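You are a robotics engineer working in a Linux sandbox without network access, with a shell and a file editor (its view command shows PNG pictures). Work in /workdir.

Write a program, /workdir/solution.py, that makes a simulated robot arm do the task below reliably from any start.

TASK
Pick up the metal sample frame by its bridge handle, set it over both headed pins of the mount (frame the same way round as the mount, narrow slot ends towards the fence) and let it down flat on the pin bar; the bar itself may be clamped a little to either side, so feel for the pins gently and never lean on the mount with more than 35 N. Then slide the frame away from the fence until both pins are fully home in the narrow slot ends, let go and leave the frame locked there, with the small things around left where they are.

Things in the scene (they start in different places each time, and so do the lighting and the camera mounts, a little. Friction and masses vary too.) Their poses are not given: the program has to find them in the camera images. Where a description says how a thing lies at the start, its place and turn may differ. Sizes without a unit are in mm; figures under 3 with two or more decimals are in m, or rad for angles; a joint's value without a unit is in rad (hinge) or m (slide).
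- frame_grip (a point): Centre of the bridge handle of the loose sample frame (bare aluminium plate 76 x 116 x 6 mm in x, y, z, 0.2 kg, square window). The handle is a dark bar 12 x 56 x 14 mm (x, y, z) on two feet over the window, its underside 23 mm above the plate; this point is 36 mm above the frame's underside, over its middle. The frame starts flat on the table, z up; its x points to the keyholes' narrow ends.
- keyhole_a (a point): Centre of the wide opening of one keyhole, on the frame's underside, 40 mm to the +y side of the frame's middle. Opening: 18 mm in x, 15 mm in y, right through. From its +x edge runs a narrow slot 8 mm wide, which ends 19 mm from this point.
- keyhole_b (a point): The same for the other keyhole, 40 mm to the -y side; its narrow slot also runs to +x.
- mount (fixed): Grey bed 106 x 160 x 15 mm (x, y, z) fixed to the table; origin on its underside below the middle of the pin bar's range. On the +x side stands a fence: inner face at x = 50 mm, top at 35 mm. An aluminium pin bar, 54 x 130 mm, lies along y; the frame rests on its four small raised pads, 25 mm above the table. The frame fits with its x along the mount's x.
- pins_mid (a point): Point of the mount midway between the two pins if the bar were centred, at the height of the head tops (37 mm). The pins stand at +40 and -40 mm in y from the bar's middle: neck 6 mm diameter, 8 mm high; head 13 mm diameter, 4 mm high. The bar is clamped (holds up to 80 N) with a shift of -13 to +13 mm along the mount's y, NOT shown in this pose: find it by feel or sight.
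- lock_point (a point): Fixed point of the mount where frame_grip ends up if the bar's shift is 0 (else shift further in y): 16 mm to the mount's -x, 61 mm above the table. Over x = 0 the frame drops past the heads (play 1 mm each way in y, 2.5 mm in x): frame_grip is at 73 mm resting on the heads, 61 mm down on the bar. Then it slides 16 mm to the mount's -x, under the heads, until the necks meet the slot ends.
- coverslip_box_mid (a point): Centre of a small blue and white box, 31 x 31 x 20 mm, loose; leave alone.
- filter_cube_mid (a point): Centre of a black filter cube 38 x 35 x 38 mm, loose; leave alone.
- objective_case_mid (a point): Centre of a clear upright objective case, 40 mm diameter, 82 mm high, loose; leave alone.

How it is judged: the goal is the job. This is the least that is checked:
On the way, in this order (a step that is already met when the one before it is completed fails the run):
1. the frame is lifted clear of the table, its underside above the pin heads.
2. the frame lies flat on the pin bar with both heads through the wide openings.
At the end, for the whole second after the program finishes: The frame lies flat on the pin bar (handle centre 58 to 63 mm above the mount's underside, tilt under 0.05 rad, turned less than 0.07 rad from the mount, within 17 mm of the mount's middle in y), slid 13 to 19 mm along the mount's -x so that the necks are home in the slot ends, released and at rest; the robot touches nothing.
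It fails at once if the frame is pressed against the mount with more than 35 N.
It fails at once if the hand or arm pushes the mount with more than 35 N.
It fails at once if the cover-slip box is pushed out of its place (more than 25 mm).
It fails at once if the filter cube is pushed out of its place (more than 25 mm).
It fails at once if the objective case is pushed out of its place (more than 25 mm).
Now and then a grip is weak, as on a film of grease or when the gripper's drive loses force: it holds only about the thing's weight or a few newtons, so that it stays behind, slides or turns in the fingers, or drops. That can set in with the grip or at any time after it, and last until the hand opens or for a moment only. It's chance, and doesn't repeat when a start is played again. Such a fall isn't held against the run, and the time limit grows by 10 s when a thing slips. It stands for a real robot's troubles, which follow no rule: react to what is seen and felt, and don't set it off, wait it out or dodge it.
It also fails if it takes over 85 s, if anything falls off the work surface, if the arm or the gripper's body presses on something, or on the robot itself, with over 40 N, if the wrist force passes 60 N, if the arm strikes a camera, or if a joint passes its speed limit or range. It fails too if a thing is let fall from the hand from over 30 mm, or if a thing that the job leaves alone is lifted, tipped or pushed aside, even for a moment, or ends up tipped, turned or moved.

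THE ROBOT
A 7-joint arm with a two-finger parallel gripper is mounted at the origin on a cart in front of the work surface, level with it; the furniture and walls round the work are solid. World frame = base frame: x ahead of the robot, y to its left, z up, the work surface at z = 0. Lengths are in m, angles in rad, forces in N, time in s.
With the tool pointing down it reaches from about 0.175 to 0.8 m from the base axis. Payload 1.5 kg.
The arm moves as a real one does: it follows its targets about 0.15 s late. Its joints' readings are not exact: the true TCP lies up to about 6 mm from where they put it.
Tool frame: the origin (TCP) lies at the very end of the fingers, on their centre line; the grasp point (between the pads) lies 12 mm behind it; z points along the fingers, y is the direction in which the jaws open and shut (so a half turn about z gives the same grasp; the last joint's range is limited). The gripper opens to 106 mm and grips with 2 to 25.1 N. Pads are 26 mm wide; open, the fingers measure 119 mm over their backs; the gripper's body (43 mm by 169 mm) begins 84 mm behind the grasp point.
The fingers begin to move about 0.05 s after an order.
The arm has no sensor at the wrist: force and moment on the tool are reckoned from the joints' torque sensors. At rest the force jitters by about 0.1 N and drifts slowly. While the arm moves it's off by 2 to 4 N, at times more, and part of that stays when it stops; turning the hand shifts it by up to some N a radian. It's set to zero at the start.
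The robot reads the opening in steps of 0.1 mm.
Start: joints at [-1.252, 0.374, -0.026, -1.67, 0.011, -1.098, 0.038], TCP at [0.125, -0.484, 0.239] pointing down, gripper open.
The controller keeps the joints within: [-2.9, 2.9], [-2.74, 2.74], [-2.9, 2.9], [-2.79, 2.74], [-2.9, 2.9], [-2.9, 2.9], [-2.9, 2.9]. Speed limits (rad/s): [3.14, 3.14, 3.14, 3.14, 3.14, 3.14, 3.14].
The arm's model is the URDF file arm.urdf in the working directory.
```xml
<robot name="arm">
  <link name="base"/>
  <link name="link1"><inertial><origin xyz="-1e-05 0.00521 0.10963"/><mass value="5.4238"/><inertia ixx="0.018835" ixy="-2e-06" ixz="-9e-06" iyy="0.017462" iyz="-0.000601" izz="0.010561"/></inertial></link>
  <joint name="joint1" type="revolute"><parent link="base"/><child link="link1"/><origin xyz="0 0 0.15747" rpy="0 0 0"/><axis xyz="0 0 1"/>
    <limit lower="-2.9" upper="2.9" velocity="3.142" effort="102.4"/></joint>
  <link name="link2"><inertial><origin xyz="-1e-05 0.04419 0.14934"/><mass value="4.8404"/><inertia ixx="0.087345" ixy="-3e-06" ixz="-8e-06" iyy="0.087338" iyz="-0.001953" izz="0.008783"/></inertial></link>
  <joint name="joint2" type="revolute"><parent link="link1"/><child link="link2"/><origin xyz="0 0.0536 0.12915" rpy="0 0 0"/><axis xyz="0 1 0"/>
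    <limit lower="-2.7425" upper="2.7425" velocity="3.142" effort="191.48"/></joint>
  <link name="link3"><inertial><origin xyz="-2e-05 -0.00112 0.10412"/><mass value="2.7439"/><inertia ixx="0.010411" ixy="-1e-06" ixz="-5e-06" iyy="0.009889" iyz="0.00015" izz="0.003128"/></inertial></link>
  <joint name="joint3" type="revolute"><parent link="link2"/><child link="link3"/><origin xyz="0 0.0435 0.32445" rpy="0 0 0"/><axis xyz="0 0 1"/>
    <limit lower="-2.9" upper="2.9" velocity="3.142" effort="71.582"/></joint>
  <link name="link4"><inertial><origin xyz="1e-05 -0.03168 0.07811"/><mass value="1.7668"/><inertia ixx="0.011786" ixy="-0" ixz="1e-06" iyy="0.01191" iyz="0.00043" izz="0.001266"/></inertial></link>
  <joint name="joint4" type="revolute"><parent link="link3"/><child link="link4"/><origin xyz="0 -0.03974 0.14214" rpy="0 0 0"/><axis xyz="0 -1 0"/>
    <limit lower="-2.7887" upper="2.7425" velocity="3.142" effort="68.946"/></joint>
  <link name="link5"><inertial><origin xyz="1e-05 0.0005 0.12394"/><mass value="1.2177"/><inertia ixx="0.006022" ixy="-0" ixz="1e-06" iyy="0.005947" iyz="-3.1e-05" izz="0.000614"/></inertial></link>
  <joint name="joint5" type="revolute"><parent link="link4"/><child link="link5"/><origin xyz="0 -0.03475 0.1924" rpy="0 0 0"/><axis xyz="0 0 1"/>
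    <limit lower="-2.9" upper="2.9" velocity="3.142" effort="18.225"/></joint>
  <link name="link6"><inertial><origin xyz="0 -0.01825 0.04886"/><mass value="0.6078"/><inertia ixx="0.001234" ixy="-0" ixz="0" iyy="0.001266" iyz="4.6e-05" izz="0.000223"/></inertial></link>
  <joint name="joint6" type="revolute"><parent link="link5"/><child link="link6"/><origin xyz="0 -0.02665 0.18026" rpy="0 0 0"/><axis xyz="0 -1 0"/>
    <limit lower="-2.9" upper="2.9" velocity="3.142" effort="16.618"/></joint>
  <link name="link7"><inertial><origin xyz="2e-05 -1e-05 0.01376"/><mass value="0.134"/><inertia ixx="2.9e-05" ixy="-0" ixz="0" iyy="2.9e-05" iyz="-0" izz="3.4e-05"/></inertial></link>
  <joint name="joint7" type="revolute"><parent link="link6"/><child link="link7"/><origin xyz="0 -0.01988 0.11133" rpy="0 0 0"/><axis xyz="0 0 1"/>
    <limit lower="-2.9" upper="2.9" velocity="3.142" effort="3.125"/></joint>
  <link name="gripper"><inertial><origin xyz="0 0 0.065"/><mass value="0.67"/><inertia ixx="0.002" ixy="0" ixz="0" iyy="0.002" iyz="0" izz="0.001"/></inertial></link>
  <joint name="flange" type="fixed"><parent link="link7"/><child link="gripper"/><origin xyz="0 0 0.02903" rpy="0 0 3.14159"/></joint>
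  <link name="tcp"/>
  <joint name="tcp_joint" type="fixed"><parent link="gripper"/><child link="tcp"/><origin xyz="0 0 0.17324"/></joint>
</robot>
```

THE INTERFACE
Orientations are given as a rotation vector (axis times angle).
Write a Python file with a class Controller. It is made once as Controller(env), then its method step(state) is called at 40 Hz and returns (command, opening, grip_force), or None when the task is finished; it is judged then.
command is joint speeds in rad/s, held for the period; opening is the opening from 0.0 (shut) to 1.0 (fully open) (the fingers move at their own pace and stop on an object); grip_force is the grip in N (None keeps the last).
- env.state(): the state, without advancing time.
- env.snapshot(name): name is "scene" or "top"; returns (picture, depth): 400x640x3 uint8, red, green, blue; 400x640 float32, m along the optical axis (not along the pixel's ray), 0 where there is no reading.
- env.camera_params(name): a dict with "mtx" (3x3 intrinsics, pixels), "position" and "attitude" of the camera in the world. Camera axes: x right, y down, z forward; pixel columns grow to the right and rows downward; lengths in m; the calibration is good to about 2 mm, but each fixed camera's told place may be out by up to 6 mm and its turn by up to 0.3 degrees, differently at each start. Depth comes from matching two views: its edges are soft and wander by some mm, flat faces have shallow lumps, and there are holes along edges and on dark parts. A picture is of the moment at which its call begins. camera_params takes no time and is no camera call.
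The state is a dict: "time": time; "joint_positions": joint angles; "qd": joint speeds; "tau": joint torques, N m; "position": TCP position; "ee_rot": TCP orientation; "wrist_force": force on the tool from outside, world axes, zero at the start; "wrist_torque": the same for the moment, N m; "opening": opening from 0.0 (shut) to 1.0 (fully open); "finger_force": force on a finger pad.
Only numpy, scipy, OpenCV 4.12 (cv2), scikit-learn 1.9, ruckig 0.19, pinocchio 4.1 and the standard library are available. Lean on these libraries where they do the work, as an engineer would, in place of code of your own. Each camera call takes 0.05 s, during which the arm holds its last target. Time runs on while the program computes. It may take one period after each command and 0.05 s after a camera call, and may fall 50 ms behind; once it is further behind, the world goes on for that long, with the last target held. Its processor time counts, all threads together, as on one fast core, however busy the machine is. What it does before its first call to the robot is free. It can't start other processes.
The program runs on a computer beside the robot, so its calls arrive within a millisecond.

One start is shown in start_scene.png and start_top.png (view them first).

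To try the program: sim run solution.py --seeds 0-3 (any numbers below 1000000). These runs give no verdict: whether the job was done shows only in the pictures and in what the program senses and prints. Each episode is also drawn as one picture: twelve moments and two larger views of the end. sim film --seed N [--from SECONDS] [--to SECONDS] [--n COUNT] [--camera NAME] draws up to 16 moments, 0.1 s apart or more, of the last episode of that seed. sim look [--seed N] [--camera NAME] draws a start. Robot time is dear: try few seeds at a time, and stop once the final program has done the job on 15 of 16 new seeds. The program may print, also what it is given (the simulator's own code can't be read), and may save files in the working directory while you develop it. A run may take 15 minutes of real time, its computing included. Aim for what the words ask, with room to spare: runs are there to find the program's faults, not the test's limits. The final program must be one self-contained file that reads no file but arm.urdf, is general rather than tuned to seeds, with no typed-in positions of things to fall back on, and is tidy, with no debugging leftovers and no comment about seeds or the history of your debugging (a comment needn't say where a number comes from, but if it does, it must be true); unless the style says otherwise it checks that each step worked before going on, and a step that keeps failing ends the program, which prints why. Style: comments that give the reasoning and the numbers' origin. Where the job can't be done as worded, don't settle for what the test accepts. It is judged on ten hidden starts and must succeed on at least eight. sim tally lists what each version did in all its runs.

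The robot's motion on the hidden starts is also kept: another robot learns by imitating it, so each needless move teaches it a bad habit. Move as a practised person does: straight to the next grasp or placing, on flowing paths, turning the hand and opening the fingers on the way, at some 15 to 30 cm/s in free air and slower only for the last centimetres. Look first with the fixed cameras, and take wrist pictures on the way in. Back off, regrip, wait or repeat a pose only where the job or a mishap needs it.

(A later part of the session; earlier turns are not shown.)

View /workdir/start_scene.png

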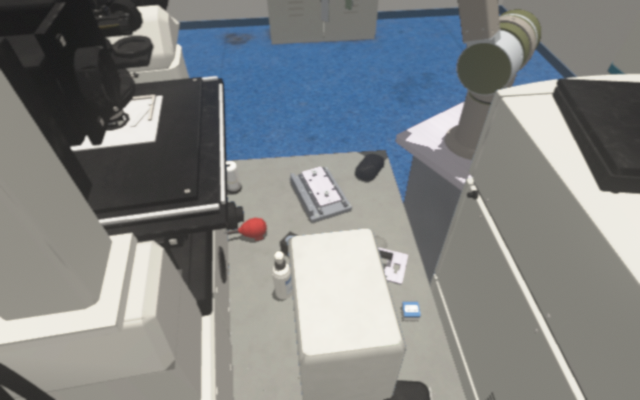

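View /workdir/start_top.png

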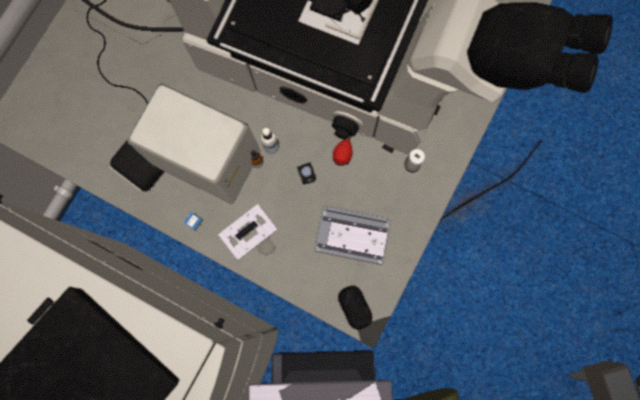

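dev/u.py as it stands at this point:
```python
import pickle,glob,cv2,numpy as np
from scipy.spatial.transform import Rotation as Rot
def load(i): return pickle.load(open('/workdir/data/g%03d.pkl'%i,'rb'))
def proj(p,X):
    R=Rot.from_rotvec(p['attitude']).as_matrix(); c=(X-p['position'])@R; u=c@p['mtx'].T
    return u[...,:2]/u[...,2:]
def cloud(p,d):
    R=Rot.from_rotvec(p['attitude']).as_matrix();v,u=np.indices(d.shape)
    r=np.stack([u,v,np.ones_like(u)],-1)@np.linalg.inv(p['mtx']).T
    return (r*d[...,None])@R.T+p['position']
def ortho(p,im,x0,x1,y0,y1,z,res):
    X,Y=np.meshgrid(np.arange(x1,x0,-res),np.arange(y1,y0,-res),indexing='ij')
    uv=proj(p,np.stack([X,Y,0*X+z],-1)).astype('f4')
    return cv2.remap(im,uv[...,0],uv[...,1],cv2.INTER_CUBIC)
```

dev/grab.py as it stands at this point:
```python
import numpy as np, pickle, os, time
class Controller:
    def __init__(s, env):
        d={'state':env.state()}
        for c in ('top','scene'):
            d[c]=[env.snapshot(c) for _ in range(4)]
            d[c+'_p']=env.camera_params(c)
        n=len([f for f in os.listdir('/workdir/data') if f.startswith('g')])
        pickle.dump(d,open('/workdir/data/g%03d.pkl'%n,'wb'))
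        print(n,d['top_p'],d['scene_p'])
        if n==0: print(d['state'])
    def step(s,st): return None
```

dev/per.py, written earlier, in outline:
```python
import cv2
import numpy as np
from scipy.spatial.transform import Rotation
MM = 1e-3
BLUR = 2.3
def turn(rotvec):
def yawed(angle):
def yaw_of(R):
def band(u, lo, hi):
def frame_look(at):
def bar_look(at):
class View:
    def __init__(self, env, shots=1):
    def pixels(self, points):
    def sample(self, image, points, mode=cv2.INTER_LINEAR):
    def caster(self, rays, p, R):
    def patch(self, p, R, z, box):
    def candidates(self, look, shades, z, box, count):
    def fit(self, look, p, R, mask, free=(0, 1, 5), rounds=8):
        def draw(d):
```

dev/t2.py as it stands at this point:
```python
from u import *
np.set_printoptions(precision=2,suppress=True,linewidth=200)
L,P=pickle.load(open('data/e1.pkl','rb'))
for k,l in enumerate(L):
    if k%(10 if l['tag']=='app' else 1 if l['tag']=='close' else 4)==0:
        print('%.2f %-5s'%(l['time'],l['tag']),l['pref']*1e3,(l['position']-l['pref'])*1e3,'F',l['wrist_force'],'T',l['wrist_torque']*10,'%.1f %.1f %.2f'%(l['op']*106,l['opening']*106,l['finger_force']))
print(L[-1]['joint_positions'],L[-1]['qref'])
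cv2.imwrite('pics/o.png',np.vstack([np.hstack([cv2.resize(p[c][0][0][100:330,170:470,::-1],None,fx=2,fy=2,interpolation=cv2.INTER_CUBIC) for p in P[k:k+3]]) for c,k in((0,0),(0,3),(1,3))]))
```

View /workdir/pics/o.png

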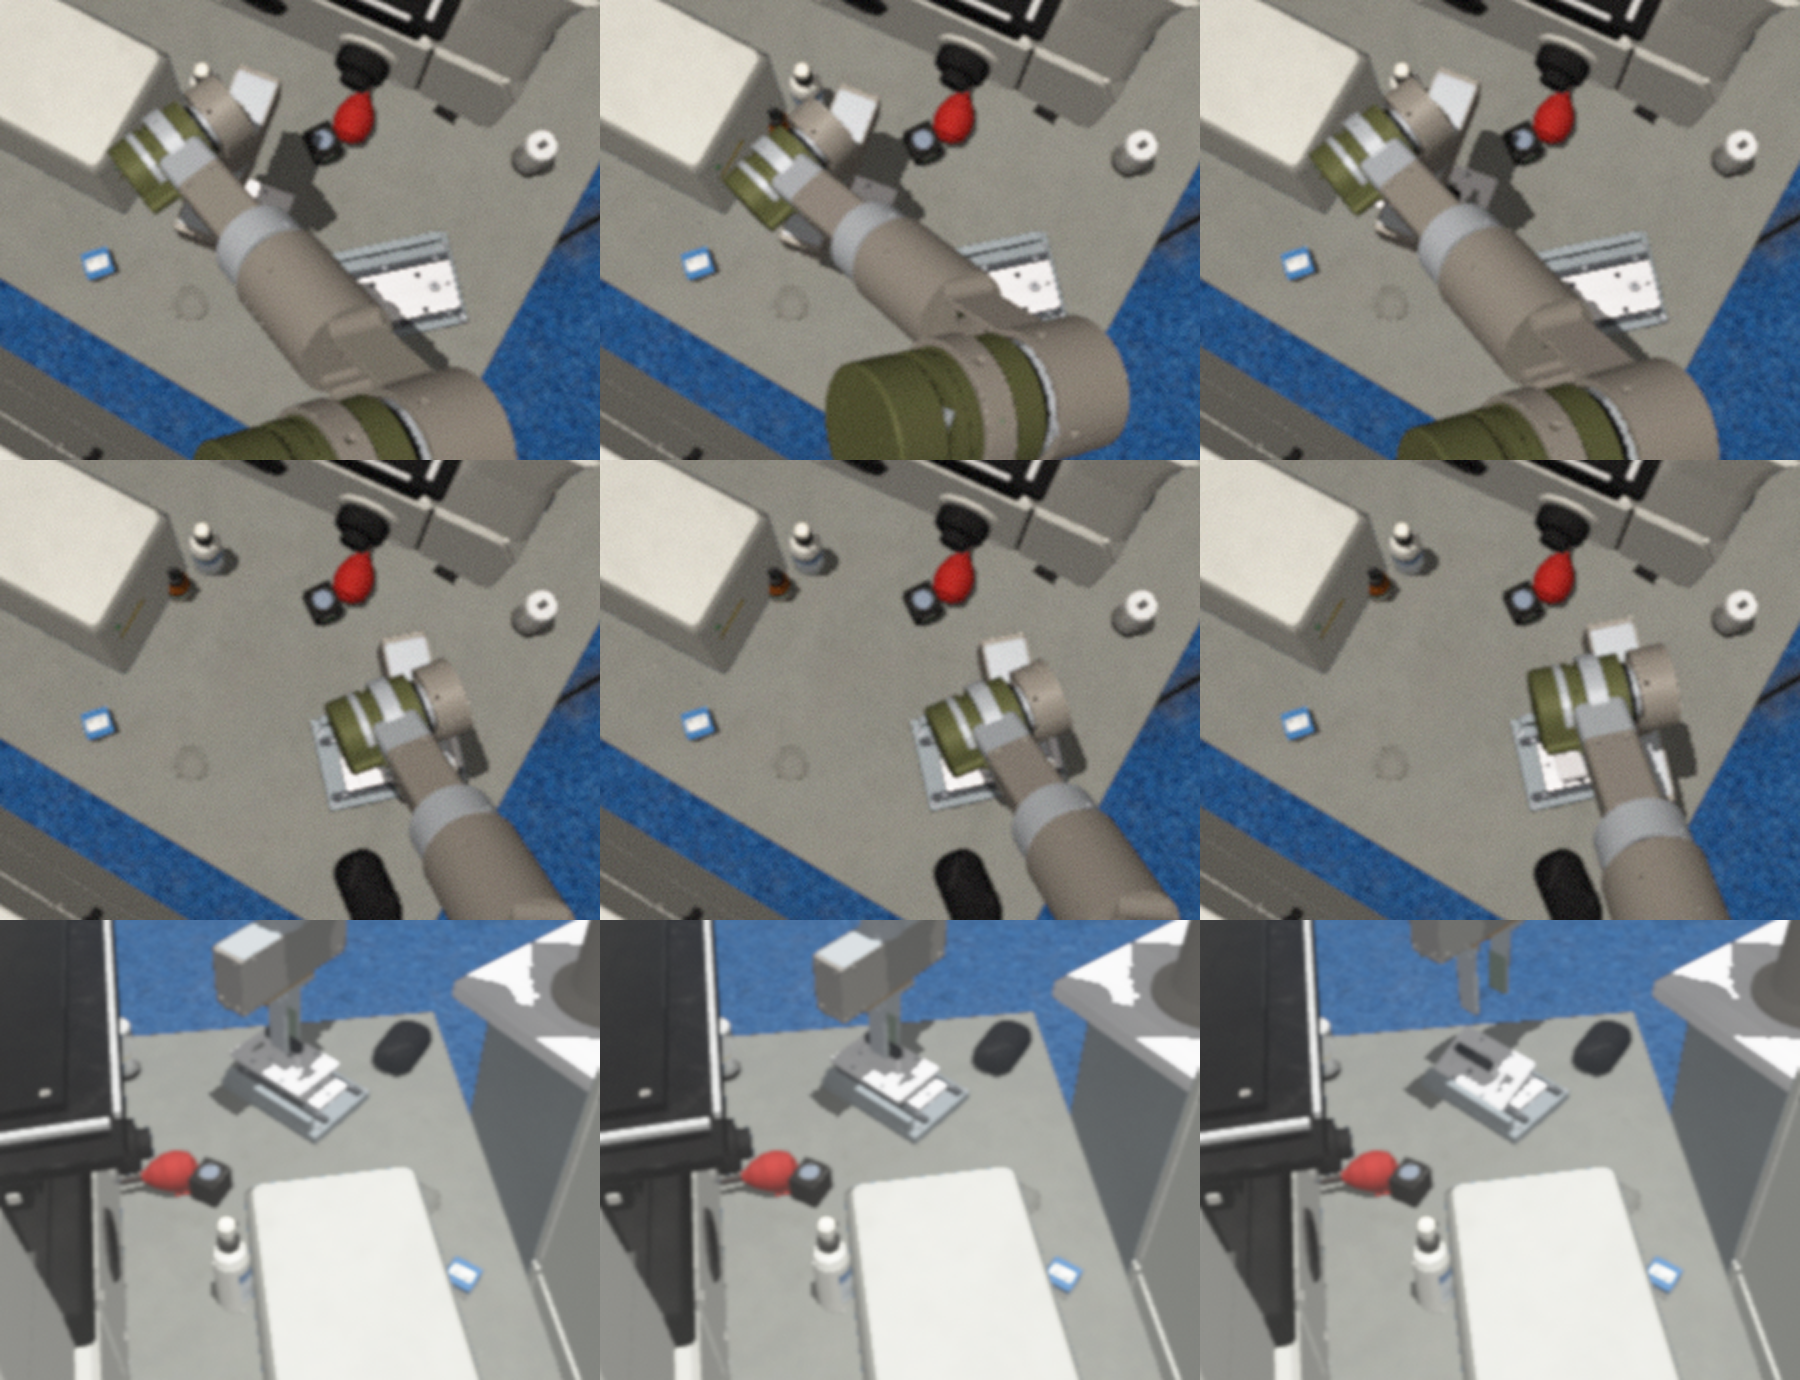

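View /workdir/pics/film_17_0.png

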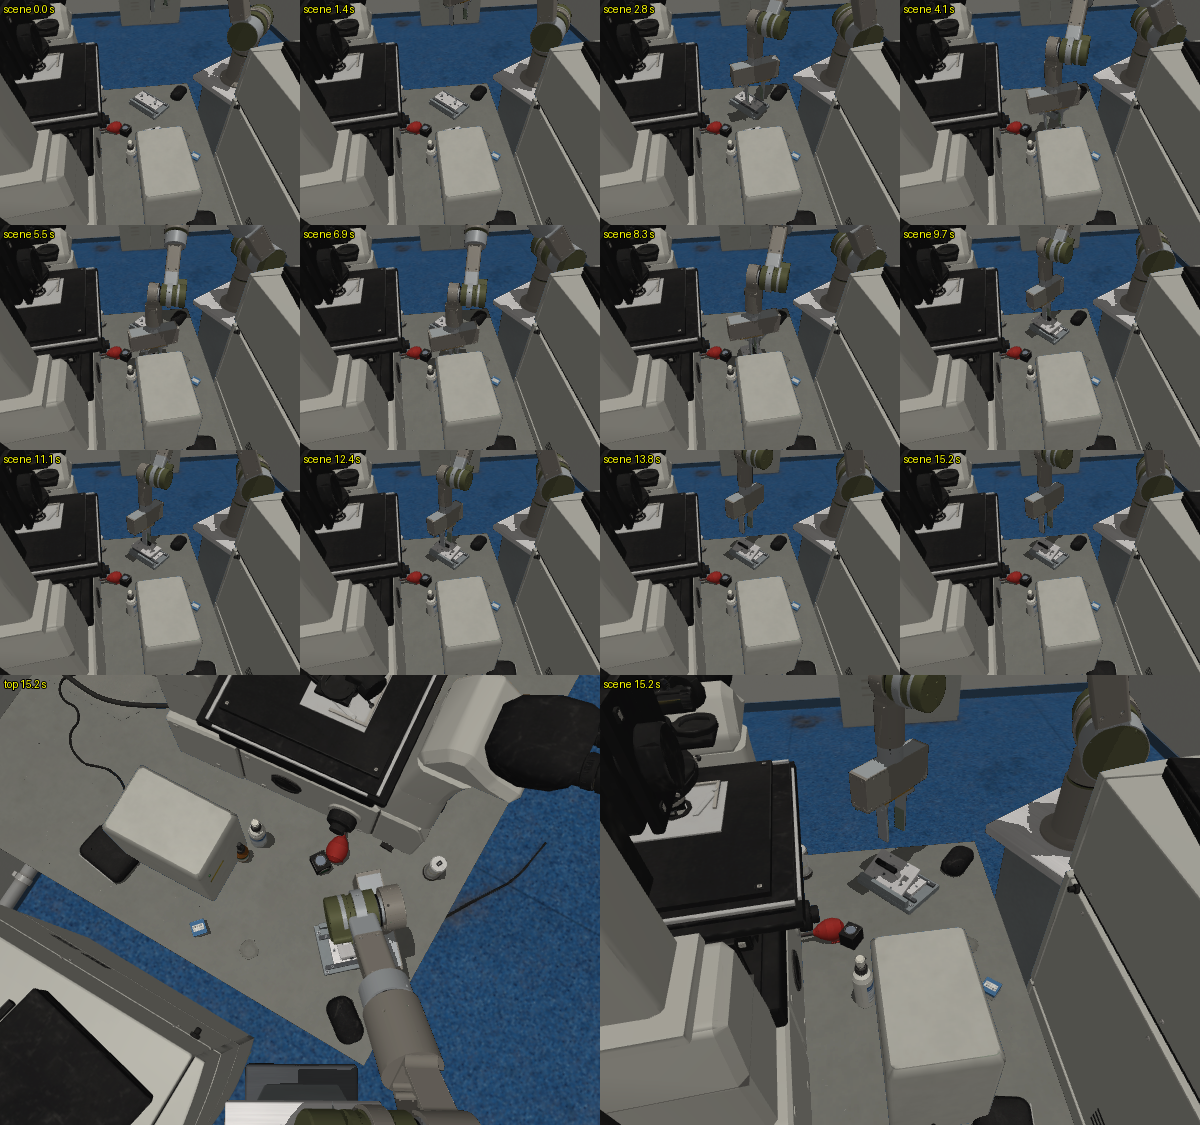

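```bash
cd /workdir; cat > dev/t3.py <<'E'
from u import *
np.set_printoptions(precision=2,suppress=True,linewidth=200)
L,P=pickle.load(open('data/e1.pkl','rb'))
for k,l in enumerate(L):
    if k<6 or k%20==0: print('%.2f %-5s'%(l['time'],l['tag']),(l['joint_positions']-l['qref'])*1e3,l['tau'])
Q=np.array([l['joint_positions'] for l in L]);Qr=np.array([l['qref'] for l in L])
for j in range(7):
    A=np.stack([Qr[12-k:130-k,j] for k in range(12)]+[np.ones(118)],1)
    best=min((np.std(Q[12:130,j]-np.interp(np.arange(12,130)-d,np.arange(len(L)),Qr[:,j])),d) for d in np.arange(2,10,.1));print(j,best)
d=load(0);a=[s[1] for s in d['top']]
for k in (1,2,3): print(np.std(cv2.medianBlur(a[0],5)[230:280,230:310]-cv2.medianBlur(a[k],5)[230:280,230:310]))
print(np.std((cloud(d['top_p'],cv2.medianBlur(a[0],5))[230:280,240:310,2])))
E
python dev/t3.py; sim run dev/grab.py --seeds 16-39 | tail -1
```

```text
0.00 app   [-0.    0.   -0.    0.01  0.   -0.   -0.01] [ -0.09 -23.41  -1.62  10.53  -0.64   0.07   0.02]
0.23 app   [-0.01  0.06 -0.02  0.01  0.03 -0.04 -0.06] [  0.02 -23.32  -1.54  10.47  -0.6   -0.     0.01]
0.25 app   [-0.01  0.09 -0.04  0.15  0.06 -0.08 -0.21] [  0.04 -23.33  -1.53  10.48  -0.6    0.02  -0.  ]
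0.28 app   [-0.04  0.17 -0.12  0.36  0.13 -0.19 -0.48] [  0.05 -23.35  -1.53  10.4   -0.55  -0.02  -0.02]
0.30 app   [-0.16  0.35 -0.29  0.7   0.21 -0.37 -0.92] [  0.12 -23.36  -1.49  10.31  -0.57  -0.04  -0.03]
0.33 app   [-0.37  0.63 -0.56  1.21  0.3  -0.62 -1.56] [  0.19 -23.51  -1.47  10.2   -0.57  -0.05  -0.03]
0.70 app   [-10.44   8.37 -14.81  27.25   4.1  -12.85 -34.2 ] [  2.13 -26.98   0.01   7.46  -0.67   0.16   0.02]
1.20 app   [ -39.31   25.07  -45.57   70.05   10.46  -36.44 -120.73] [  1.92 -24.21   0.14   7.35  -0.96   0.39   0.09]
1.70 app   [ -84.46    0.78  -69.88   56.75   15.74  -43.12 -213.87] [  2.48 -18.1    1.33   7.22  -0.61   0.42   0.04]
2.20 app   [ -87.21  -56.79  -73.52  -10.81   54.41  -16.65 -247.45] [  0.75 -12.41   0.64   7.59  -0.99   0.14   0.09]
2.70 app   [ -45.15  -71.25  -55.45  -53.25   67.05   27.15 -167.78] [  1.41 -20.13   2.22   8.5   -0.51  -0.4    0.02]
3.20 app   [-15.7  -39.34 -25.56 -34.01  29.39  24.09 -59.34] [  1.94 -26.32   3.61   7.57  -0.19  -0.47   0.01]
3.70 dn    [-0.79 -8.77 -3.03 -2.13 -0.11  1.65 -2.81] [  1.77 -27.49   4.04   8.33  -0.59  -0.21   0.02]
4.30 dn    [  1.19 -39.87  -1.32  15.26  42.83 -26.13 -33.88] [  0.71 -25.16   4.01   4.21  -0.26  -0.23   0.09]
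4.80 dn    [  0.4  -10.85  -1.48   1.63   5.41  -2.96  -5.43] [ -0.28 -30.97   4.71   4.33  -0.35   0.17   0.04]
5.30 close [ 0.08 -7.21 -1.13  0.1  -1.81  0.17  0.03] [ -0.39 -28.58   4.59   4.07  -0.39   0.24   0.04]
5.80 close [ 0.04 -6.96 -1.12  0.05 -1.52  0.07 -0.34] [ -0.39 -28.63   4.42   4.14  -0.39   0.28   0.04]
6.30 close [ 0.22 -6.84 -0.81 -1.67 -0.71 -0.63  0.36] [ -0.54 -28.81   2.87   4.84  -0.25  -0.03   0.07]
6.80 close [ 0.21 -6.84 -0.8  -1.68 -0.72 -0.62  0.37] [ -0.64 -28.75   2.27   4.84  -0.26  -0.06   0.09]
7.40 lift  [ -2.32  30.17  -2.03 -14.99 -52.43  27.07  37.92] [  2.68 -36.07   4.29   7.34   0.5   -0.52  -0.03]
7.90 lift  [-0.18 -6.02 -1.81 -0.91 -2.72  0.76  0.76] [  1.46 -33.57   3.84   7.49   0.33  -1.12   0.05]
8.50 carry [ 7.15 -3.48 -1.27  7.52 -2.41 -4.49 13.84] [ -1.47 -34.14   3.72   5.98   0.41  -0.9    0.06]
9.00 carry [ 74.07  20.34  -0.3   61.07  -5.77 -37.93 155.72] [ -2.17 -32.2    3.16   5.04   0.06   0.14  -0.07]
9.50 carry [ 52.99   1.51  -0.56  26.07  -1.51 -18.03 116.32] [ -0.27 -28.9    1.84   5.68  -0.25  -0.05  -0.  ]
10.00 carry [ 1.04 -7.97 -0.12  0.95 -1.14 -0.24  1.56] [ -0.6  -25.97   1.73   5.19  -0.65   0.44  -0.1 ]
10.60 feel  [  0.15 -10.53  -1.13   1.5    3.41  -2.03  -4.94] [ -1.01 -21.96   1.39   4.97  -0.74   0.34   0.04]
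11.10 feel  [  0.06 -10.47  -1.25   1.56   4.28  -2.36  -5.2 ] [ -0.99 -22.79   1.54   5.22  -0.81   0.44   0.04]
11.60 hold  [  0.45 -11.    -0.3    2.36   1.82  -4.43  -2.82] [ -1.13 -18.34   1.57   4.65  -1.19   1.39   0.1 ]
12.10 open  [  0.54 -10.68   0.04   2.15   0.07  -4.27  -0.81] [ -1.13 -17.13   1.55   4.39  -1.36   1.52   0.1 ]
12.70 open  [-0.18 -6.9  -1.29  0.4  -2.71  0.84  0.4 ] [ -1.34 -22.56   1.18   4.68  -0.3   -0.3   -0.01]
13.20 ret   [  0.4   35.6   -1.3  -21.49 -67.77  33.12  56.09] [ -0.53 -30.54   1.5    7.94  -0.05  -0.21  -0.05]
13.70 ret   [  1.81   3.86  -0.92 -10.03 -19.48  14.46  15.79] [ -1.15 -21.46   1.49   8.87  -0.22   0.08  -0.07]
0 (np.float64(0.000994339164198944), np.float64(6.600000000000004))
1 (np.float64(0.0012873990274444446), np.float64(6.800000000000004))
2 (np.float64(0.0015024613539109302), np.float64(6.700000000000005))
3 (np.float64(0.002033844751130338), np.float64(6.700000000000005))
4 (np.float64(0.0012705502220273167), np.float64(6.600000000000004))
5 (np.float64(0.0012527252077609227), np.float64(6.700000000000005))
6 (np.float64(0.004039946705323635), np.float64(6.600000000000004))
0.07719892
0.07703741
0.076915234
0.023045226088281138
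24 run
```

```bash
cd /workdir; cat > dev/t4.py <<'E'
from u import *
from per import *
np.set_printoptions(precision=3,suppress=True,linewidth=200)
class Env:
    def __init__(s,i): s.d=load(i);s.k=0
    def camera_params(s,c): return s.d[c+'_p']
    def snapshot(s,c): s.k+=1; return s.d[c][s.k%4]
tiles=[];T=[]
for i in range(40):
    e=Env(i);v=View(e,2);o=[]
    P=cloud(e.d['top_p'],e.d['top'][0][1])[e.d['top'][0][1]>0];P=P[P[:,0]>.3]
    for look,sh,z,box in((frame_look,[1,0,.5],6,(-44,44,-64,64)),(bar_look,[1,0,.8,.5,.5,.1,.1],24,(-33,29,-69,69))):
        c=v.candidates(look,sh,z,box,2);_,q,Q=c[0];r=[]
        for f in(0,np.pi):
            q1,Q1=q,Q@yawed(f)
            for n in(4,5): q1,Q1,cost,sh=v.fit(look,q1,Q1,v.patch(q1,Q1,z,box),rounds=n)
            r.append((cost,q1,Q1))
        _,q,Q=r[0];T.append([*q[:2],yaw_of(Q)])
        B=(P[P[:,2]>.115]-q)@Q;cl=np.hypot(np.maximum(abs(B[:,0])-.085,0),np.maximum(abs(B[:,1])-.0215,0))[B[:,2]<.25]
        o+=[np.array([c[0][0],c[1][0],r[0][0],r[1][0]]).round(2),np.array(T[-1]),'cl %.0f'%(np.sort(cl)[3]*1e3)]
    print(i,*o, e.d['state']['joint_positions'] if i%10==0 else '')
    tiles.append(e.d['top'][0][0][120:340,170:470,::-1])
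T=np.reshape(T,(40,6));print(T.min(0),T.max(0))
cv2.imwrite('pics/o.png',np.vstack([np.hstack(tiles[i:i+6]) for i in range(16,40,6)]))
print(np.std([load(i)['state']['joint_positions'] for i in range(40)],0)*1e3)
d=load(0);a=[s[1] for s in d['top']]
for k in (1,2,3): print(np.median(abs(cv2.medianBlur(a[0],5)-cv2.medianBlur(a[k],5))[230:270,250:310]))
E
python dev/t4.py
```

View /workdir/pics/o.png

```text
0 [0.9  0.41 0.44 0.58] [ 0.574  0.066 -0.353] cl 53 [0.67 0.53 0.47 0.52] [ 0.475 -0.119  0.214] cl 141 [-1.252  0.381 -0.025 -1.67   0.013 -1.098  0.038]
1 [0.88 0.42 0.66 0.76] [0.509 0.089 0.342] cl 46 [0.62 0.56 0.44 0.5 ] [ 0.558 -0.144  0.079] cl 53 
2 [0.87 0.41 0.32 0.46] [ 0.552 -0.097 -0.006] cl 68 [0.66 0.53 0.36 0.46] [ 0.459  0.104 -0.189] cl 77 
3 [0.91 0.47 0.46 0.59] [ 0.501 -0.11  -0.271] cl 102 [0.67 0.5  0.31 0.34] [ 0.504  0.101 -0.219] cl 66 
4 [0.91 0.51 0.32 0.43] [0.498 0.11  0.237] cl 34 [0.65 0.59 0.3  0.35] [ 0.482 -0.158  0.016] cl 108 
5 [0.91 0.56 0.28 0.39] [ 0.425 -0.154 -0.411] cl 169 [0.76 0.56 0.26 0.35] [0.441 0.055 0.145] cl 109 
6 [0.85 0.52 0.36 0.48] [0.496 0.127 0.113] cl 26 [0.76 0.63 0.28 0.32] [ 0.462 -0.105  0.246] cl 156 
7 [0.89 0.5  0.3  0.45] [ 0.512  0.099 -0.067] cl 55 [0.69 0.61 0.42 0.44] [ 0.467 -0.131 -0.17 ] cl 133 
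8 [0.88 0.54 0.29 0.41] [ 0.514  0.152 -0.004] cl 0 [0.76 0.54 0.26 0.35] [ 0.505 -0.111 -0.225] cl 102 
9 [0.91 0.44 0.36 0.48] [ 0.448 -0.15   0.119] cl 147 [0.69 0.53 0.35 0.49] [0.534 0.053 0.226] cl 63 
10 [0.77 0.49 0.83 0.91] [ 0.563 -0.16  -0.068] cl 29 [0.71 0.51 0.44 0.51] [ 0.516  0.043 -0.141] cl 98 [-1.252  0.381 -0.025 -1.67   0.013 -1.098  0.038]
11 [0.9  0.49 0.49 0.62] [ 0.438 -0.009  0.146] cl 172 [0.63 0.55 0.37 0.41] [ 0.565  0.028 -0.035] cl 85 
12 [0.87 0.53 0.39 0.51] [ 0.531 -0.162 -0.249] cl 63 [0.73 0.54 0.29 0.38] [0.47  0.093 0.173] cl 66 
13 [0.82 0.45 0.31 0.45] [ 0.549 -0.078  0.329] cl 60 [0.61 0.52 0.31 0.47] [0.452 0.084 0.041] cl 88 
14 [0.92 0.43 0.41 0.54] [ 0.452  0.045 -0.005] cl 127 [0.72 0.52 0.33 0.41] [ 0.561 -0.134  0.245] cl 56 
15 [0.88 0.59 0.22 0.33] [ 0.472 -0.144  0.137] cl 123 [0.77 0.59 0.18 0.27] [0.441 0.041 0.239] cl 121 
16 [0.9  0.4  0.32 0.46] [0.514 0.171 0.112] cl 0 [0.67 0.54 0.24 0.38] [ 0.483 -0.092 -0.19 ] cl 135 
17 [0.87 0.42 0.36 0.52] [ 0.488 -0.182  0.229] cl 92 [0.72 0.53 0.29 0.35] [ 0.482  0.07  -0.243] cl 106 
18 [0.91 0.42 0.28 0.41] [ 0.458 -0.115  0.349] cl 159 [0.66 0.54 0.26 0.37] [ 0.467  0.098 -0.189] cl 91 
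19 [0.9  0.53 0.44 0.56] [ 0.443 -0.094  0.036] cl 171 [0.74 0.61 0.34 0.36] [0.486 0.095 0.15 ] cl 52 
20 [0.77 0.43 0.57 0.69] [ 0.531  0.108 -0.013] cl 21 [0.56 0.53 0.44 0.54] [ 0.498 -0.072 -0.029] cl 117 [-1.252  0.381 -0.025 -1.67   0.013 -1.098  0.038]
21 [0.87 0.55 0.54 0.67] [ 0.507 -0.17  -0.37 ] cl 91 [0.64 0.49 0.32 0.41] [0.556 0.034 0.087] cl 74 
22 [0.87 0.49 0.36 0.49] [0.528 0.097 0.362] cl 20 [0.69 0.54 0.23 0.32] [ 0.535 -0.098  0.025] cl 81 
23 [0.83 0.42 0.6  0.72] [ 0.561 -0.147 -0.148] cl 40 [0.63 0.53 0.71 0.87] [ 0.559  0.02  -0.016] cl 72 
24 [0.87 0.56 0.48 0.6 ] [ 0.469 -0.123 -0.439] cl 129 [0.75 0.65 0.27 0.31] [0.459 0.102 0.161] cl 65 
25 [0.75 0.42 0.92 1.03] [ 0.57  -0.195 -0.081] cl 7 [0.73 0.57 0.56 0.62] [0.45  0.084 0.11 ] cl 79 
26 [0.85 0.4  0.25 0.37] [ 0.56   0.028 -0.224] cl 82 [0.73 0.51 0.23 0.37] [ 0.514 -0.16  -0.166] cl 66 
27 [0.91 0.53 0.35 0.49] [0.484 0.158 0.242] cl 1 [0.68 0.51 0.35 0.45] [ 0.538 -0.135  0.226] cl 76 
28 [0.92 0.52 0.53 0.66] [ 0.444  0.006 -0.401] cl 187 [0.77 0.51 0.39 0.46] [ 0.534 -0.16   0.146] cl 61 
29 [0.94 0.4  0.26 0.39] [ 0.465 -0.13   0.013] cl 136 [0.7 0.5 0.3 0.4] [ 0.528  0.047 -0.125] cl 99 
30 [0.87 0.45 0.48 0.6 ] [ 0.509 -0.108 -0.078] cl 103 [0.59 0.5  0.37 0.47] [0.472 0.083 0.051] cl 74 [-1.252  0.381 -0.025 -1.67   0.013 -1.098  0.038]
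31 [0.84 0.53 0.65 0.78] [ 0.527 -0.102  0.021] cl 93 [0.73 0.54 0.38 0.41] [ 0.509  0.061 -0.101] cl 95 
32 [0.9  0.56 0.2  0.32] [ 0.474 -0.091  0.091] cl 140 [0.63 0.56 0.23 0.32] [ 0.447  0.085 -0.022] cl 102 
33 [0.89 0.46 0.43 0.55] [ 0.5   -0.119  0.309] cl 117 [0.58 0.53 0.33 0.38] [0.488 0.087 0.004] cl 71 
34 [0.89 0.53 0.34 0.48] [ 0.544  0.068 -0.305] cl 68 [0.71 0.53 0.25 0.33] [ 0.49  -0.107  0.233] cl 121 
35 [0.88 0.4  0.21 0.35] [ 0.514 -0.186 -0.166] cl 70 [0.67 0.52 0.28 0.41] [ 0.557  0.004 -0.215] cl 76 
36 [0.87 0.46 0.29 0.43] [ 0.567  0.108 -0.377] cl 45 [0.68 0.55 0.27 0.37] [ 0.518 -0.159 -0.195] cl 82 
37 [0.86 0.46 0.4  0.53] [ 0.547 -0.169  0.106] cl 46 [0.69 0.59 0.26 0.29] [ 0.477  0.076 -0.178] cl 93 
38 [0.86 0.48 0.42 0.55] [0.485 0.167 0.469] cl 7 [0.66 0.53 0.31 0.39] [ 0.515 -0.018 -0.008] cl 110 
39 [0.86 0.46 0.27 0.38] [ 0.525 -0.128 -0.234] cl 83 [0.73 0.56 0.31 0.41] [0.505 0.076 0.083] cl 63 
[ 0.425 -0.195 -0.439  0.441 -0.16  -0.243] [0.574 0.171 0.469 0.565 0.104 0.246]
[0.001 0.002 0.002 0.002 0.002 0.002 0.002]
0.0011566281
0.0011436939
0.001367867
```

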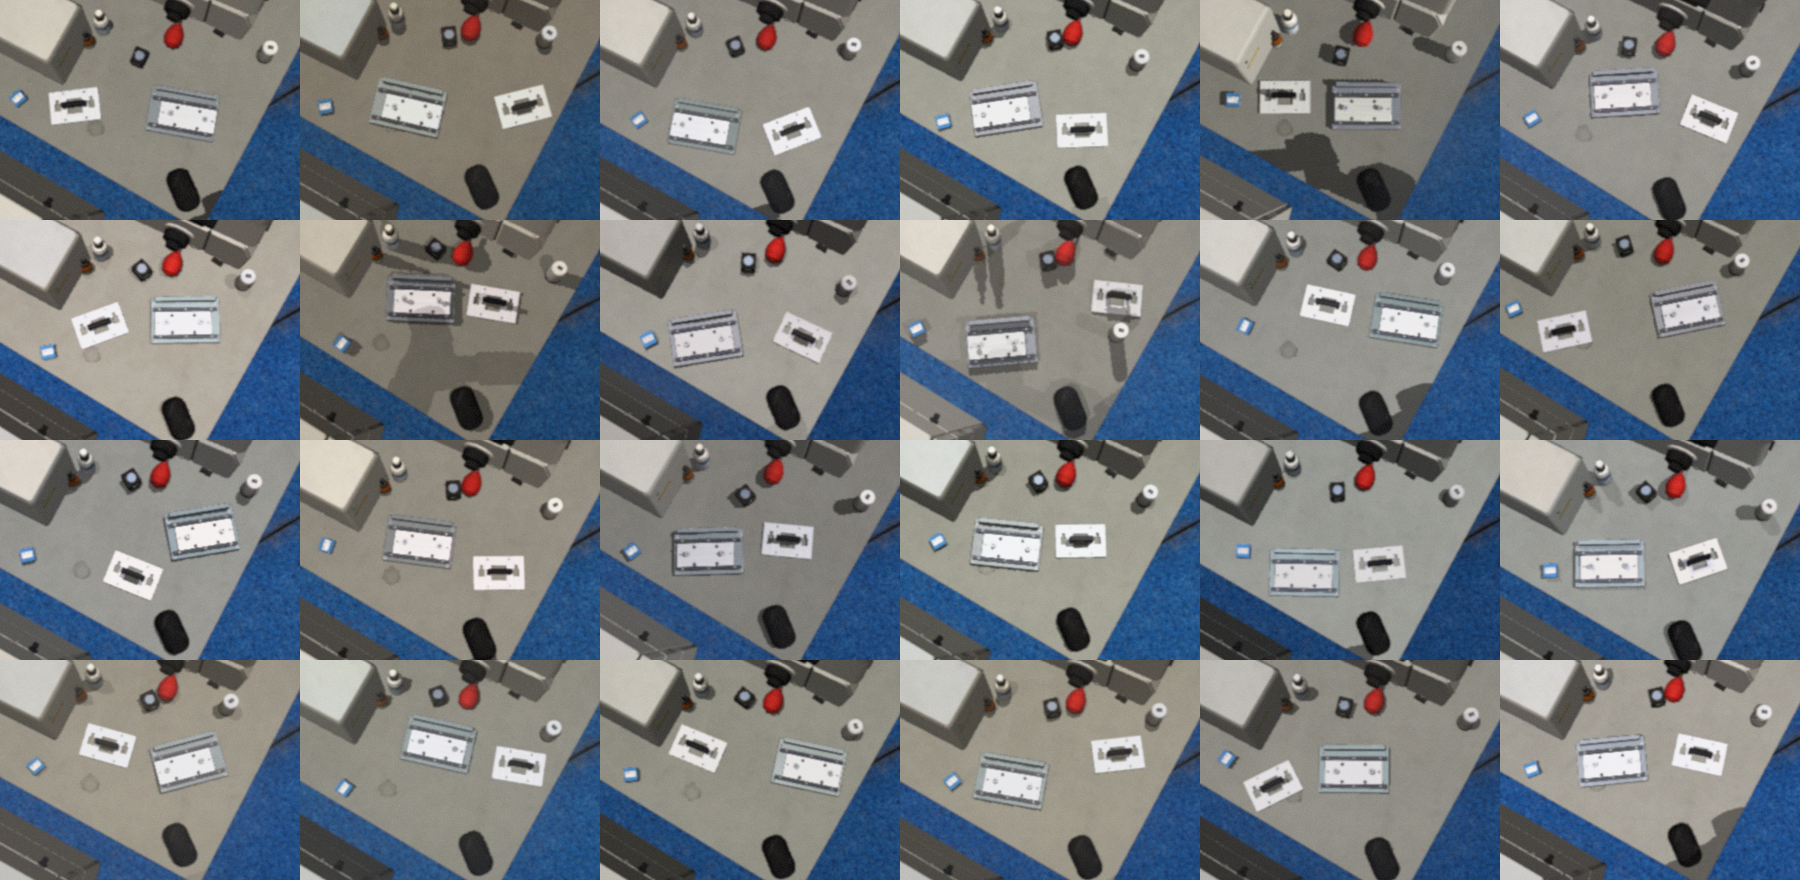

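```bash
cd /workdir; cat > dev/t5.py <<'E'
from u import *
out=[]
for i,(fx,fy,a) in((25,(.57,-.195,-.081)),(16,(.514,.171,.112))):
    d=load(i);D=d['top'][0][1];P=cloud(d['top_p'],D)[D>0];row=[]
    for lo,hi in((.05,.115),(.115,.23),(.23,.7)):
        im=np.zeros((500,640,3),'u1');Q=P[(P[:,2]>lo)&(P[:,2]<hi)];Q=Q[np.argsort(Q[:,2])]
        col=cv2.applyColorMap(((Q[:,2]-lo)/(hi-lo)*255).astype('u1'),cv2.COLORMAP_TURBO)[:,0]
        f=lambda x,y:(int((.35-y)*800),int((.85-x)*800))
        for q,c in zip(Q,col): cv2.circle(im,f(*q[:2]),1,c.tolist(),-1)
        R=np.array([[np.cos(a),-np.sin(a)],[np.sin(a),np.cos(a)]])
        for w,h in((.085,.0215),(.038,.058)):
            cv2.polylines(im,[np.array([f(*(R@[s*w,t*h]+[fx,fy])) for s,t in((1,1),(1,-1),(-1,-1),(-1,1))])],True,(255,255,255))
        row.append(im)
    out.append(np.hstack(row))
cv2.imwrite('pics/o.png',np.vstack(out))
E
python dev/t5.py; sim look --seed 25 --camera top;sim look --seed 25 --camera scene
```

View /workdir/pics/o.png

```text
picture: /workdir/pics/look_2.png
picture: /workdir/pics/look_3.png
```

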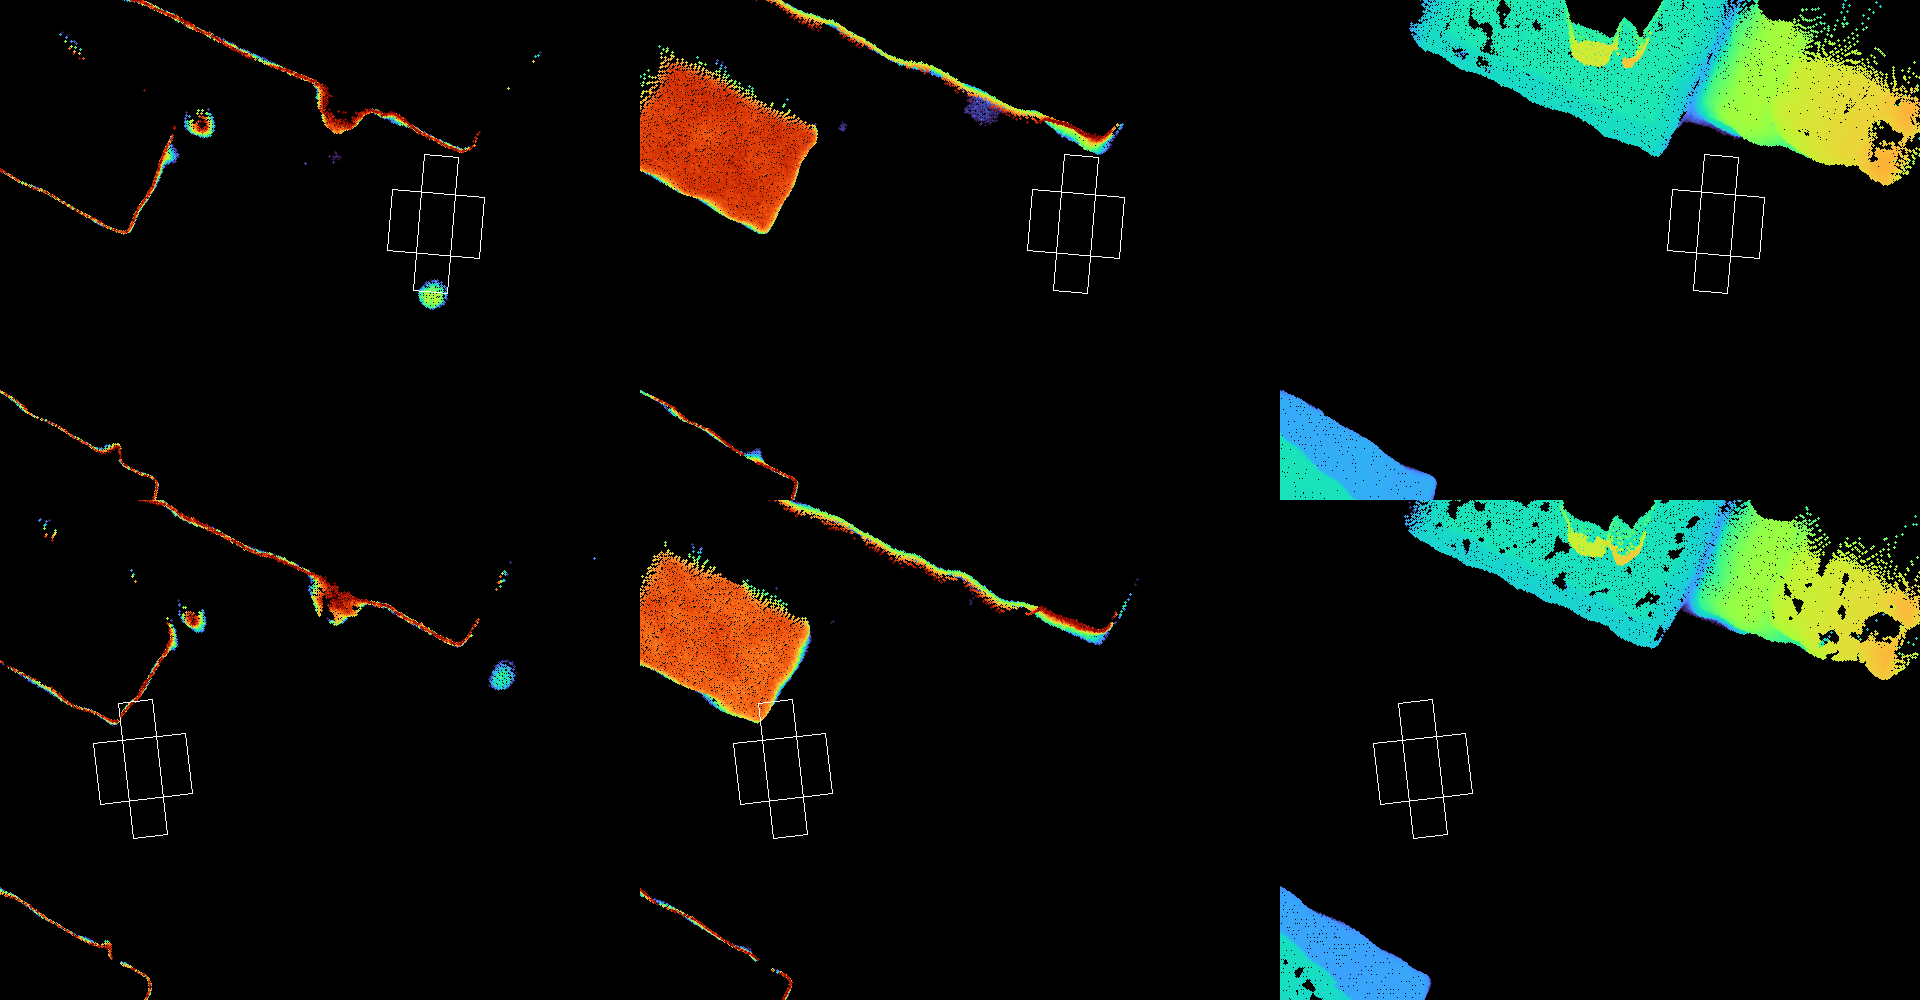

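```bash
cd /workdir; cat > dev/t6.py <<'E'
from u import *
from per import *
import per
np.set_printoptions(precision=2,suppress=True,linewidth=200)
class Env:
    def __init__(s,i): s.d=load(i);s.k=0
    def camera_params(s,c): return s.d[c+'_p']
    def snapshot(s,c): s.k+=1; return s.d[c][s.k%4]
def dot(at):
    x,y=at(24);d=band(x,-2.5,2.5)*band(y,-2.5,2.5);return [d,1+0*d]
def ends(at): 
    l=bar_look(at);return [l[0],l[3],l[4],l[2]]
def bar2(at):
    l=bar_look(at);x,y=at(24);a=band(x,-29,25)
    return l+[a*band(y,65,68),a*band(y,-68,-65),band(x,-1.5,1.5)*band(abs(y),56.5,59.5)]
A=[]
for i in range(40):
    v=View(Env(i),2);_,q,Q=v.candidates(bar_look,[1,0,.8,.5,.5,.1,.1],24,(-36,32,-69,69),1)[0];box=(-33,29,-69,69)
    for n in(5,12): q,Q,cost,sh=v.fit(bar_look,q,Q,v.patch(q,Q,24,box),rounds=n)
    o=[]
    for x,y in((16.5,26),(16.5,-26),(-24,26),(-24,-26)):
        c=q+Q@[x*MM,y*MM,0];p,_,_,_=v.fit(dot,c,Q,v.patch(c,Q,24,(-2 if x<0 else -6,5,-7,7)),(0,1));o.append((Q.T@(p-c))[1]*1e3)
    m=v.patch(q,Q,24,(-20,18,58,69))|v.patch(q,Q,24,(-20,18,-69,-58))
    p,_,_,_=v.fit(ends,q,Q,m,(1,),12);o.append((Q.T@(p-q))[1]*1e3)
    p,_,_,_=v.fit(bar2,q,Q,v.patch(q,Q,24,box),rounds=12);o.append((Q.T@(p-q))[1]*1e3)
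    A.append(o);print(i,np.array(o),'pads %.2f'%np.mean(o[:4]),round(q[1],2))
A=np.array(A);print(A.mean(0),A.std(0),np.std(A[:,:4].mean(1)-A[:,4]),np.std(A[:,:4].mean(1)-A[:,5]),np.std(A[:,:4].mean(1)),np.std(A[:,0]-A[:,2])/2**.5)
E
python dev/t6.py
```

```text
0 [ 0.06 -0.09 -0.39 -0.18  0.52 -0.02] pads -0.15 -0.12
1 [ 0.1  -0.09  0.17  0.03  0.44 -0.04] pads 0.05 -0.14
2 [ 0.01  0.19  0.09 -0.01  0.11 -0.14] pads 0.07 0.1
3 [ 0.01 -0.06  0.17  0.14 -0.02 -0.  ] pads 0.07 0.1
4 [-0.1   0.65 -0.11  0.12 -0.16  0.14] pads 0.14 -0.16
5 [ 0.33 -0.06 -0.06  0.51 -0.43  0.13] pads 0.18 0.05
6 [-0.07 -0.32 -0.29 -0.21 -0.56 -0.15] pads -0.22 -0.1
7 [-0.31 -0.27 -0.36 -0.62 -0.49 -0.16] pads -0.39 -0.13
8 [ 0.1  -0.11 -0.2   0.18 -0.09  0.03] pads -0.01 -0.11
9 [ 0.17  0.39 -0.2   0.   -0.41  0.21] pads 0.09 0.05
10 [-0.11 -0.15 -0.3  -0.16  0.21 -0.19] pads -0.18 0.04
11 [-0.23 -0.09 -0.1  -0.07  0.25 -0.12] pads -0.12 0.03
12 [-0.46 -0.13 -0.17  0.24 -0.01 -0.02] pads -0.13 0.09
13 [-0.08 -0.08 -0.02 -0.05 -0.41  0.05] pads -0.06 0.08
14 [-0.07 -0.19 -0.15 -0.13 -0.04  0.07] pads -0.13 -0.13
15 [-0.1  -0.21 -0.28  0.03 -0.06 -0.02] pads -0.14 0.04
16 [-0.1  -0.02 -0.13  0.25  0.03 -0.04] pads 0.00 -0.09
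17 [ 0.29  0.01  0.58 -0.12 -0.04  0.07] pads 0.19 0.07
18 [-0.1  -0.04  0.02  0.27 -0.02 -0.01] pads 0.04 0.1
19 [-0.07  0.06  0.21 -0.04 -0.05  0.01] pads 0.04 0.09
20 [ 0.46 -0.09  0.12 -0.18 -0.07  0.05] pads 0.08 -0.07
21 [ 0.16 -0.43  0.21 -0.02 -0.23  0.19] pads -0.02 0.03
22 [-0.05 -0.22 -0.29  0.23 -0.03  0.01] pads -0.08 -0.1
23 [ 0.17 -0.11  0.06 -0.01  0.04 -0.01] pads 0.03 0.02
24 [ 0.01 -0.05  0.07 -0.12  0.05 -0.02] pads -0.02 0.1
25 [-0.21 -0.09 -0.09  0.07  0.2  -0.2 ] pads -0.08 0.08
26 [ 0.2   0.08  0.1  -0.09 -0.16  0.09] pads 0.07 -0.16
27 [-0.03  0.13  0.49  0.21 -0.41  0.24] pads 0.20 -0.13
28 [-0.1   0.57  0.32 -0.07 -0.18  0.15] pads 0.18 -0.16
29 [-0.25  0.11  0.09  0.23 -0.16  0.08] pads 0.05 0.05
30 [-0.22 -0.02 -0.05  0.12 -0.15  0.08] pads -0.04 0.08
31 [ 0.31  0.76  0.26  0.33 -0.36  0.35] pads 0.41 0.06
32 [ 0.   -0.25  0.02  0.15 -0.7   0.01] pads -0.02 0.08
33 [ 0.1  -0.17  0.02 -0.13 -0.58  0.05] pads -0.04 0.09
34 [-0.19 -0.12 -0.53 -0.52  0.12  0.13] pads -0.34 -0.11
35 [ 0.04 -0.16  0.14  0.23  0.25 -0.21] pads 0.06 0.0
36 [ 0.24  0.1   0.09  0.27 -0.15  0.14] pads 0.18 -0.16
37 [ 0.24  0.05 -0.12  0.12  0.22  0.09] pads 0.07 0.08
38 [-0.21 -0.14  0.13 -0.03  0.37 -0.07] pads -0.06 -0.02
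39 [ 0.14 -0.01 -0.19 -0.06  0.09 -0.12] pads -0.03 0.08
[ 0.   -0.02 -0.02  0.02 -0.08  0.02] [0.19 0.24 0.23 0.21 0.28 0.12] 0.33291321916406824 0.12659316845148963 0.14803895835229502 0.17107952885413705
```

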